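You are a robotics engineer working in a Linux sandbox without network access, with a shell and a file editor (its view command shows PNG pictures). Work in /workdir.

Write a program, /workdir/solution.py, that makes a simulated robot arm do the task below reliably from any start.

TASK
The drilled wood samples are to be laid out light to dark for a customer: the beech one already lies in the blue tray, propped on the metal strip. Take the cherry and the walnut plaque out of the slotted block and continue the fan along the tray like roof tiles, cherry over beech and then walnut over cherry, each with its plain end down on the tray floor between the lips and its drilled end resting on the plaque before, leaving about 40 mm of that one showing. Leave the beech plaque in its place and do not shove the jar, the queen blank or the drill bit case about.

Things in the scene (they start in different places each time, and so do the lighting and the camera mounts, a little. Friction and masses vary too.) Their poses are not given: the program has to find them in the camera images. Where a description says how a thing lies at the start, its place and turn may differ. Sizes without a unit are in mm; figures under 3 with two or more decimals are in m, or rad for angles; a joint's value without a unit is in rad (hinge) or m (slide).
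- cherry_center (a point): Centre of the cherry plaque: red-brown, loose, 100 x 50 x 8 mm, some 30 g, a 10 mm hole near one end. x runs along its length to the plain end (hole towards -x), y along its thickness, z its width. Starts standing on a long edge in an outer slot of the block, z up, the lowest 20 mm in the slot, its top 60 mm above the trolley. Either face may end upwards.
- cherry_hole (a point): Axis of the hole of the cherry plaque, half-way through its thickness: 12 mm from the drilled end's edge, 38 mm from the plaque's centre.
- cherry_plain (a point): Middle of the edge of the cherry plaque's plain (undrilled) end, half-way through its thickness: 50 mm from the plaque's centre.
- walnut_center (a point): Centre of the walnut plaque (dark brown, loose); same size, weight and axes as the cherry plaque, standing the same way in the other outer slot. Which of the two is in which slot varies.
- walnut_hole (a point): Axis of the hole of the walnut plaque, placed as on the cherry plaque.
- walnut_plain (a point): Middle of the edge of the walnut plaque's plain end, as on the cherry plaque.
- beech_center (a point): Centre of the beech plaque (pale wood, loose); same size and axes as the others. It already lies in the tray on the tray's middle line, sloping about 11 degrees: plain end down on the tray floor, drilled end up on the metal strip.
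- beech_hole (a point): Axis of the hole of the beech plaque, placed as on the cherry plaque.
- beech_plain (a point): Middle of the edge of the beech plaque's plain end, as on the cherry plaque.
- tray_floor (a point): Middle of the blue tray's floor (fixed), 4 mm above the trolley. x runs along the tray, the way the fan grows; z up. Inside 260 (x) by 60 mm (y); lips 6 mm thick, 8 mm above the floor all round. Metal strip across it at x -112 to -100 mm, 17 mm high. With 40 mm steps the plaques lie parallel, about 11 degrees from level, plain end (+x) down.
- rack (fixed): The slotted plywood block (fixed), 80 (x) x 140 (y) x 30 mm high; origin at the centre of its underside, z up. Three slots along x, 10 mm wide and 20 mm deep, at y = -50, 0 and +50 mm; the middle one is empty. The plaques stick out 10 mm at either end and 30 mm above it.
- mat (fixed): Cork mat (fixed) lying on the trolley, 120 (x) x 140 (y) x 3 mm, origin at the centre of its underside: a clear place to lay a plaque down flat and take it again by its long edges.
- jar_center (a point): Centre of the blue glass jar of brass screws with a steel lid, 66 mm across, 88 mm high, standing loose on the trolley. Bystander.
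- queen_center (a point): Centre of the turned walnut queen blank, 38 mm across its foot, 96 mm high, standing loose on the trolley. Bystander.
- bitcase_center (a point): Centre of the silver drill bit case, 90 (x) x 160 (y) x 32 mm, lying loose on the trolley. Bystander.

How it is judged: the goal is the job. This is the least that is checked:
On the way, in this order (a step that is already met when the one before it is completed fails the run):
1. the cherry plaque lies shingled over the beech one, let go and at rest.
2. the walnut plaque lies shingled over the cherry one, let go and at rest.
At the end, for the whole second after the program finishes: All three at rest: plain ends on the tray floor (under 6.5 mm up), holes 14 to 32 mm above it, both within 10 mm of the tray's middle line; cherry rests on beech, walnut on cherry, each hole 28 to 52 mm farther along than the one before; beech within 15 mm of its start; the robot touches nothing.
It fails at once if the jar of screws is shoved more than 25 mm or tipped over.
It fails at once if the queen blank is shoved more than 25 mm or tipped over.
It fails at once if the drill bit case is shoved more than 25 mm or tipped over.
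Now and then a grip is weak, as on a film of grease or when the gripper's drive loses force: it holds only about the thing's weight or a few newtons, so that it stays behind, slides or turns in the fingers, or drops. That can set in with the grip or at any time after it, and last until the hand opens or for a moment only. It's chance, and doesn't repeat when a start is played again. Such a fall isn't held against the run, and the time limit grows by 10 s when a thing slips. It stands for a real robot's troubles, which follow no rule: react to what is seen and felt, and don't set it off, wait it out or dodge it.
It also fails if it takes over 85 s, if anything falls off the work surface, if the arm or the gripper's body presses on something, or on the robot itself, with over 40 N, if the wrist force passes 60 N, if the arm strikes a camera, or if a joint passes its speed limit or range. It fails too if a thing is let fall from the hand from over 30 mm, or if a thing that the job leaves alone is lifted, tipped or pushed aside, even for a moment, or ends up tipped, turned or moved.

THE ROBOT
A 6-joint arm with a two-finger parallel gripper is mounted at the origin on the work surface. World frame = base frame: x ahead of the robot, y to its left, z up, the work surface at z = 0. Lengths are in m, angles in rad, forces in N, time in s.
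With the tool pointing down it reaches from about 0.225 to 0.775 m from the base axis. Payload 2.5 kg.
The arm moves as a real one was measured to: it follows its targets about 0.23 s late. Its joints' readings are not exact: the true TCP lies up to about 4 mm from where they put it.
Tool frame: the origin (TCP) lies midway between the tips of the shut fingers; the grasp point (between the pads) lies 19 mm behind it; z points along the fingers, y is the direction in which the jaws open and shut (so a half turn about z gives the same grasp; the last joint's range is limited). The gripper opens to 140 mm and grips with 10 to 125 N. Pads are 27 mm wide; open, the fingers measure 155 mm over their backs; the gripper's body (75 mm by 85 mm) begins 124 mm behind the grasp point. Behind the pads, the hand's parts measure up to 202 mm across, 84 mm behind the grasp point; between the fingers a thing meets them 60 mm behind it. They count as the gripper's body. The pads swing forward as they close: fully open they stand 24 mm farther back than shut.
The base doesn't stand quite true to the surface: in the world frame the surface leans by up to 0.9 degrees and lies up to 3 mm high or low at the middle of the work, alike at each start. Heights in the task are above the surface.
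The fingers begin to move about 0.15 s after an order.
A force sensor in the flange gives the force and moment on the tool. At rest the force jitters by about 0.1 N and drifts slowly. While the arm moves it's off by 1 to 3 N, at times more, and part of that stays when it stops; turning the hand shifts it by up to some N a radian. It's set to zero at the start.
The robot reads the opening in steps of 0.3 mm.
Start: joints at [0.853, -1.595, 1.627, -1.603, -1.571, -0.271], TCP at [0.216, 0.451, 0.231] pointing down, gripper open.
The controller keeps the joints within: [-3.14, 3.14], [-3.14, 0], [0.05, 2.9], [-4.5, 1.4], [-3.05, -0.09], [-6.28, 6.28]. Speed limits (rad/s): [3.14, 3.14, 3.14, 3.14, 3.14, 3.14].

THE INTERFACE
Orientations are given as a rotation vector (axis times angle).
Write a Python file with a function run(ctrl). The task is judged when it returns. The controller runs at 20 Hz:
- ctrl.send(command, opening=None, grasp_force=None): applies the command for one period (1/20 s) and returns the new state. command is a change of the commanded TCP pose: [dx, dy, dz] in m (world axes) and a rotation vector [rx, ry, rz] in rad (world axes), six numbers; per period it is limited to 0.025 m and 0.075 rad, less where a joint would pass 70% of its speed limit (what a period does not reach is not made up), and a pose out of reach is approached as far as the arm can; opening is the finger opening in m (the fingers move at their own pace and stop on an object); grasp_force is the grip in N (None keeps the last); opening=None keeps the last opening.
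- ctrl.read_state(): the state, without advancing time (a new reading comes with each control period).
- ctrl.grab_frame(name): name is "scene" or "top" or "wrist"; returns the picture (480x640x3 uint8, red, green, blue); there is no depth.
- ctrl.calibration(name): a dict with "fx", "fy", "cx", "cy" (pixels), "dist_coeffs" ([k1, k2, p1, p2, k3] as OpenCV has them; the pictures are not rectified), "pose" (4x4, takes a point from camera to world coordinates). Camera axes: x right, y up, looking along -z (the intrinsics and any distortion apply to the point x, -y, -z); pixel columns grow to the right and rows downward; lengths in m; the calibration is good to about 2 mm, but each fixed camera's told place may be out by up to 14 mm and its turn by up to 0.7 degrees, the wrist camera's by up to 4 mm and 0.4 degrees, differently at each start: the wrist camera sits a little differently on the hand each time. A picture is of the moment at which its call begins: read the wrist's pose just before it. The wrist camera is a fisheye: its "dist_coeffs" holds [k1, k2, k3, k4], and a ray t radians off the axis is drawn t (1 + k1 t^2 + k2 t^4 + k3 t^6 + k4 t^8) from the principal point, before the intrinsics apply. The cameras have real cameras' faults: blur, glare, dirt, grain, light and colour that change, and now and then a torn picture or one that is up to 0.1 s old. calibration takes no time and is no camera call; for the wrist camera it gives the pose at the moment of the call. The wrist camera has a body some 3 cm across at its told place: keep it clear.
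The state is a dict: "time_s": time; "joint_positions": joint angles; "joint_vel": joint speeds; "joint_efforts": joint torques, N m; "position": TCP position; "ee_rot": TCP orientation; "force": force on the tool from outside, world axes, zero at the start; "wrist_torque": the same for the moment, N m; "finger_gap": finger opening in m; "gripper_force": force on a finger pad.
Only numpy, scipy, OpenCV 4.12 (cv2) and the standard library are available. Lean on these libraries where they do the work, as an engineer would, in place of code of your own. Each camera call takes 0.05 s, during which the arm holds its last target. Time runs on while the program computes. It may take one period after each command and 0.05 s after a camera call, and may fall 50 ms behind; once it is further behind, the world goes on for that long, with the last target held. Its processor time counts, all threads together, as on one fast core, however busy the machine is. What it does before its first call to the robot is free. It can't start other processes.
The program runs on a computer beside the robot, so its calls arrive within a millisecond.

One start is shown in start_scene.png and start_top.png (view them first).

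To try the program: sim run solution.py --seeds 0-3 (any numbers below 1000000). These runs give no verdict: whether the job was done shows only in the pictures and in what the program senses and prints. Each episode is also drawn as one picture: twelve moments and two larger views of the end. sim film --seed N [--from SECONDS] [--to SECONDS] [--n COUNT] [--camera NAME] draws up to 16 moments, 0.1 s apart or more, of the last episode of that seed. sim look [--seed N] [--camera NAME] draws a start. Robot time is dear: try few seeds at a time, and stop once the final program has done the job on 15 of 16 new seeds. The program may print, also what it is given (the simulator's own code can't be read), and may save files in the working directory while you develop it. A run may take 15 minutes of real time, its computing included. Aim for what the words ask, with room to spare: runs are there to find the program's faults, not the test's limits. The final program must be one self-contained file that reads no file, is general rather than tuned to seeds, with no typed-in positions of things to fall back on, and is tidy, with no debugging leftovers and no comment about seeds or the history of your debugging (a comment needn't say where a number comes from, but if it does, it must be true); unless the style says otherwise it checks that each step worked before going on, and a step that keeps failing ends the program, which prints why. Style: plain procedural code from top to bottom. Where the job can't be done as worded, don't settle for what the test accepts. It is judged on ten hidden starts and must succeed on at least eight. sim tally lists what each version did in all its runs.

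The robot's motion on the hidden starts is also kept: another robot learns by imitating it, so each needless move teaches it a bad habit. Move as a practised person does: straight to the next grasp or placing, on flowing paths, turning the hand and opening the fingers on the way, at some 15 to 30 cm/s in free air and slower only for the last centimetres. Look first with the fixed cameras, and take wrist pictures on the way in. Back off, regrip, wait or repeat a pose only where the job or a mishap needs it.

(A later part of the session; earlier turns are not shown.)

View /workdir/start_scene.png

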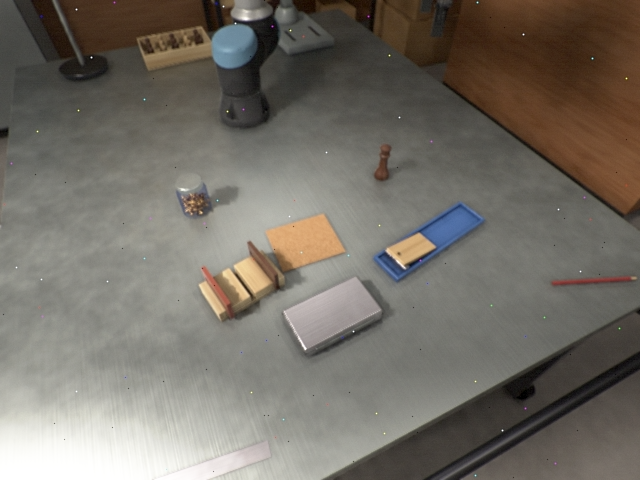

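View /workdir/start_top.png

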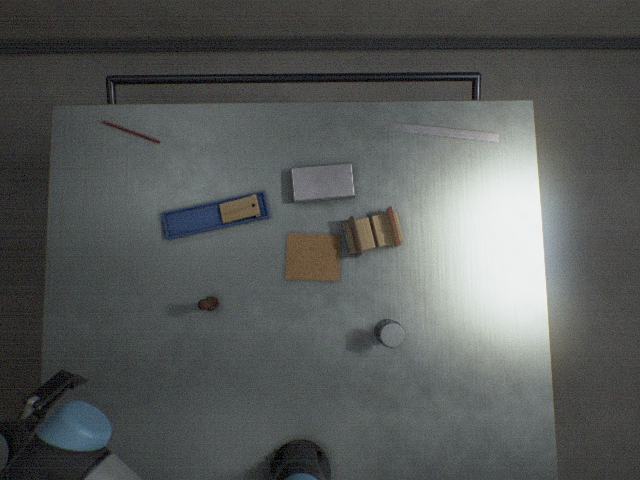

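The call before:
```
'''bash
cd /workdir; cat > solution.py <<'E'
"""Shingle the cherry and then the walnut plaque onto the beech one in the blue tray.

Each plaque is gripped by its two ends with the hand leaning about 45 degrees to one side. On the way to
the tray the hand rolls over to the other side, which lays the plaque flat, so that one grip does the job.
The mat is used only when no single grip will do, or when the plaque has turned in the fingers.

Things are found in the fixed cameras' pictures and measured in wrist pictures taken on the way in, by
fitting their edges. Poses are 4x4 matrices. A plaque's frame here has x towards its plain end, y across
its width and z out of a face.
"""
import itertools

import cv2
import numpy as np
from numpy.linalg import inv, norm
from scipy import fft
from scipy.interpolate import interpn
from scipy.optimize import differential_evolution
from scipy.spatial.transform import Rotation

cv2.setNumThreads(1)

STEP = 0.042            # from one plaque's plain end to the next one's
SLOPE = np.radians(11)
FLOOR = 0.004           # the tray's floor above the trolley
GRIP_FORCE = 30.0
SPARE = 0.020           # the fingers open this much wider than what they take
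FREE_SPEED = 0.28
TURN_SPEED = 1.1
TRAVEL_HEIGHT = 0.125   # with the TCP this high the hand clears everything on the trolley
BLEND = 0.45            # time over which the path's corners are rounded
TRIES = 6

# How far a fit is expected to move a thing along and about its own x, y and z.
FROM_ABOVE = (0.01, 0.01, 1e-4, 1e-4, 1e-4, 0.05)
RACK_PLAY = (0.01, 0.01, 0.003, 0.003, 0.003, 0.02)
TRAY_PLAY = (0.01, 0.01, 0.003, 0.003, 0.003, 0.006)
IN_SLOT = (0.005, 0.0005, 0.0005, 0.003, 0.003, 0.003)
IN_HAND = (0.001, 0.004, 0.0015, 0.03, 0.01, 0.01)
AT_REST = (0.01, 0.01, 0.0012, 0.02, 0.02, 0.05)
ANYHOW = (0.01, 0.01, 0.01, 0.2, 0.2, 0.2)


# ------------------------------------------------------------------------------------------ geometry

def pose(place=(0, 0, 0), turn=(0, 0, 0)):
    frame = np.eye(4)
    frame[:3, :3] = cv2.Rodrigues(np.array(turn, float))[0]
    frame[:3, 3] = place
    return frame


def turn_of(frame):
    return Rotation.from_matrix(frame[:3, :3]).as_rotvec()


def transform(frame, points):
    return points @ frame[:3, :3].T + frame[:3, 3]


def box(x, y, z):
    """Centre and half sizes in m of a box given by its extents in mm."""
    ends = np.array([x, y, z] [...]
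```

```text
0 0.66 tray 0.64/0.47 mat 0.83/0.47 rack 1.26/0.78 case 0.85/0.39 queen 1.04/0.15 jar 1.45/0.94 {'jar': [0.414, 0.231], 'queen': [0.393, -0.222]} 0.32
1 0.32 tray 0.77/0.47 mat 1.11/0.49 rack 1.27/0.75 case 0.76/0.35 queen 0.70/0.31 jar 1.84/0.87 {'jar': [0.447, -0.195], 'queen': [0.396, 0.249]} 0.35
2 0.34 tray 0.65/0.38 mat 1.05/0.47 rack 1.25/0.80 case 0.81/0.38 queen 0.79/0.23 jar 1.53/0.97 {'jar': [0.414, 0.21], 'queen': [0.378, -0.252]} 0.36
seed 7: ran (22.1 s, 0.25 s of it while the program computed)
  peaks (forces smoothed over 0.04 s; joint_speed as a share of its limit): {'wrist_N': 14.01, 'joint_speed': 0.43}
  printed:
     0.60 survey mount [-0.9  1.7  0.4] [624.7 202.    0. ] [ 560. -198.   -0.] [630.3 201.6   0.8]
     0.60 plan cherry (0.1, 45, array([ 0. , -0.7,  0.7]), 0, 0)
     4.60 approach [ 560.1 -199.7    0.9] [ 559.6 -198.5    1.8] [ 559.7 -198.7    2.3] [ 559.9 -198.5    1.9] hole -0.22 -0.03 0.59 0.67
     9.35 lower [627.4 201.2   0.4] [627.8 201.5   0.5] [627.6 201.8   0.4] [627.8 201.8  -0. ] hold [-0.4 -0.1  0.2] [-0.3  0.1  0.2] [-0.3 -0.   0.1] [-0.3 -0.1 -0. ]
    10.15 touch 1.3
    10.95 laid foot [26.3  1.1  4.3] [-0.5 11.2 -0. ] hole 1.04
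    10.95 cherry laid, 41 mm along from the beech
    10.95 plan walnut (0.1, 45, array([ 0. , -0.7,  0.7]), 0, 0)
    13.75 approach [ 560.2 -199.2    2.1] [ 559.4 -198.4    1.1] [ 559.1 -197.6    0.8] [ 559.3 -198.2    1.3] hole -0.02 0.95 1.1 1.81
    18.50 lower [628.1 201.8   0. ] [628.  202.6  -0.1] [626.1 195.5   0.8] [622.2 202.5   0.6] hold [-0.6 -0.2  0.4] [-0.6 -0.1  0.3] [-0.6 -0.1  0.2] [-0.4  0.   0. ]
    19.35 touch 0.3
    20.15 laid foot [68.8  2.3  4.1] [-0.2 11.1  0.1] hole 0.88
    20.15 walnut laid, 42 mm along from the cherry
seed 8: ran (23.14 s, 0.24 s of it while the program computed)
  peaks (forces smoothed over 0.04 s; joint_speed as a share of its limit): {'wrist_N': 10.86, 'joint_speed': 0.39}
  printed:
     0.64 survey mount [0.  1.9 0.2] [583.6 260.5   0. ] [ 593.2 -245.2    0. ] [583.3 263.2   1.7]
     0.64 plan cherry (0.1, 45, array([ 0. , -0.7,  0.7]), 0, 0)
     4.79 approach [ 591.6 -240.     3.3] [ 591.5 -240.2    2.9] [ 591.7 -240.5    2.8] [ 591.8 -240.     2.3] hole 0.25 0.16 0.39 0.53
     9.74 lower [582.1 263.7   1.2] [582.1 264.2   1.5] [582.  264.6   0.7] [582.  264.1   0.8] hold [-0.4 -0.3 -0.5] [-0.5 -0.1 -0. ] [-0.6 -0.2  0. ] [-0.7 -0.4  0.1]
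    10.69 touch -0.2
    11.49 laid foot [27.6 -0.6  4.2] [-0.7 10.8 -1.9] hole 0.86
    11.49 cherry laid, 42 mm along from the beech
    11.49 plan walnut (0.1, 45, array([ 0. , -0.7,  0.7]), 0, 0)
    14.49 approach [ 591.4 -239.1    3.1] [ 591.4 -239.8    0.7] [ 591.8 -240.     1.6] [ 592.  -240.1    1.9] hole 0.22 0.36 0.28 0.98
    19.49 lower [582.1 263.8   0.5] [581.8 263.5  -0. ] [581.6 263.5   0.4] [581.3 263.7   1.2] hold [-0.3 -0.2  0.2] [-0.2 -0.2  0.1] [-0.2 -0.1  0.4] [-0.2 -0.2  0.3]
    20.44 touch -0.2
    21.24 laid foot [68.6  1.1  4.8] [-0.8 10.9 -1.5] hole 1.2
    21.24 walnut laid, 41 mm along from the cherry
seed 9: ran (26.64 s, 0.29 s of it while the program computed)
  peaks (forces smoothed over 0.04 s; joint_speed as a share of its limit): {'wrist_N': 15.29, 'joint_speed': 0.51}
  printed:
     0.63 survey mount [-1.3 -1.1  0.1] [587.8 255.4   0. ] [ 607.6 -217.5   -0. ] [575.2 249.    1.3]
     0.63 plan cherry (0.1, 45, array([ 0. , -0.7,  0.7]), 0, 0)
     4.73 approach - [ 595.2 -226.5    1.2] [ 595.3 -226.2    1.2] [ 595.7 -227.4    2.1] hole 0.46 0.64 0.81
     9.63 lower [574.8 246.1   0.5] [574.3 246.7   0.2] [574.4 246.9  -0.2] [574.2 246.7  -0.2] hold [ 0.7  0.1 -0.4] [ 0.6  0.2 -0.5] [ 0.7  0.1 -0.4] [ 0.7  0.3 -0.3]
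    10.48 touch 1.1
    11.28 laid foot [27.1 -0.8  4.4] [-0.5 11.1 -2.1] hole 0.15
    11.28 cherry laid, 42 mm along from the beech
    11.28 plan walnut (0.1, 45, array([ 0. , -0.7,  0.7]), 0, 0)
    14.18 approach [ 595.3 -226.    -0.6] [ 594.2 -226.3    0.7] [ 594.6 -226.5    1.7] [ 594.6 -226.5    2. ] hole 0.02 0.54 0.59 1.19
    15.98 lower
    15.98 laid foot [-414.8   -3.7   75.3] [ 89.8  -0.  -86.4]
    15.98 walnut: it slipped out of the fingers
    16.98 slots [ 584.8 -177.3   34.7   89.8   -0.    11.3]
    16.98 plan walnut (0.1, 45, array([ 0. , -0.7,  0.7]), 0, 0)
    18.18 approach [ 594.5 -227.4    2.3] [ 594.6 -227.4    2.2] [ 594.7 -227.1    2.4] [ 594.9 -227.3    3. ] hole 0.39 0.26 0.52 0.61 1.1
    23.03 lower [574.8 245.9  -0.5] [573.9 246.9  -0.2] [574.5 241.1   0.3] [573.3 246.9   0.7] hold [ 0.9 -0.3  0.1] [ 0.9 -0.4  0.3] [ 0.9 -0.3  0.3] [ 0.9 -0.3  0.4]
    23.88 touch -0.1
    24.68 laid foot [64.3 -0.   5.1] [-0.4 10.9  0.1] hole 0.28
    24.68 walnut laid, 37 mm along from the cherry
seed 10: ran (23.67 s, 0.17 s of it while the program computed)
  peaks (forces smoothed over 0.04 s; joint_speed as a share of its limit): {'wrist_N': 11.11, 'joint_speed': 0.56}
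  printed:
     0.57 survey mount [ 1.1  3.2 -3. ] [649.8 272.3   0. ] [ 549.4 -320.6   -0. ] [649.4 270.7   1.2]
     0.57 plan cherry (0.1, 50, array([ 0. , -0.6,  0.8]), 0, 0)
     4.92 approach [ 552.9 -329.6    1.7] [ 553.5 -329.1    4.9] [ 553.3 -327.1    3. ] [ 553.2 -326.3    2.3] hole 0.12 0.33 0.48 1.01
    10.12 lower [650.1 268.1   1.5] [650.4 268.9   1.4] [650.2 269.1   0.7] [647.8 271.2   1.1] hold [-0.3 -0.2  0.1] [-0.3 -0.2  0.1] [-0.1  0.1 -0.3] [-0.2  0.  -0.2]
    11.12 touch -0.0
    11.92 laid foot [28.2  0.3  3.7] [-0.3 10.9  0.3] hole 1.0
    11.92 cherry laid, 43 mm along from the beech
    11.92 plan walnut (0.1, 45, array([ 0. , -0.7,  0.7]), 0, 0)
    14.97 approach [ 551.2 -327.1    0.3] [ 550.8 -326.4    1.2] [ 550.8 -326.9    2.4] [ 550.6 -326.3    2. ] hole 0.12 0.26 1.37 1.6
    19.97 lower [649.6 268.5   1.6] [649.6 269.4   1.6] [647.7 270.    2.1] [649.7 269.9   2.1] hold [-0.4  0.2 -0.4] [-0.6 -0.1 -0.1] [-0.5  0.1  0.2] [-0.6 -0.   0. ]
    20.97 touch -1.3
    21.77 laid foot [71.1  2.7  3.5] [ 0.3 11.   0.4] hole 0.9
    21.77 walnut laid, 43 mm along from the cherry
seed 7 drawn, picture: /workdir/pics/film_30_7.png
seed 8 drawn, picture: /workdir/pics/film_30_8.png
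seed 9 drawn, picture: /workdir/pics/film_30_9.png
seed 10 drawn, picture: /workdir/pics/film_30_10.png
4 run
```

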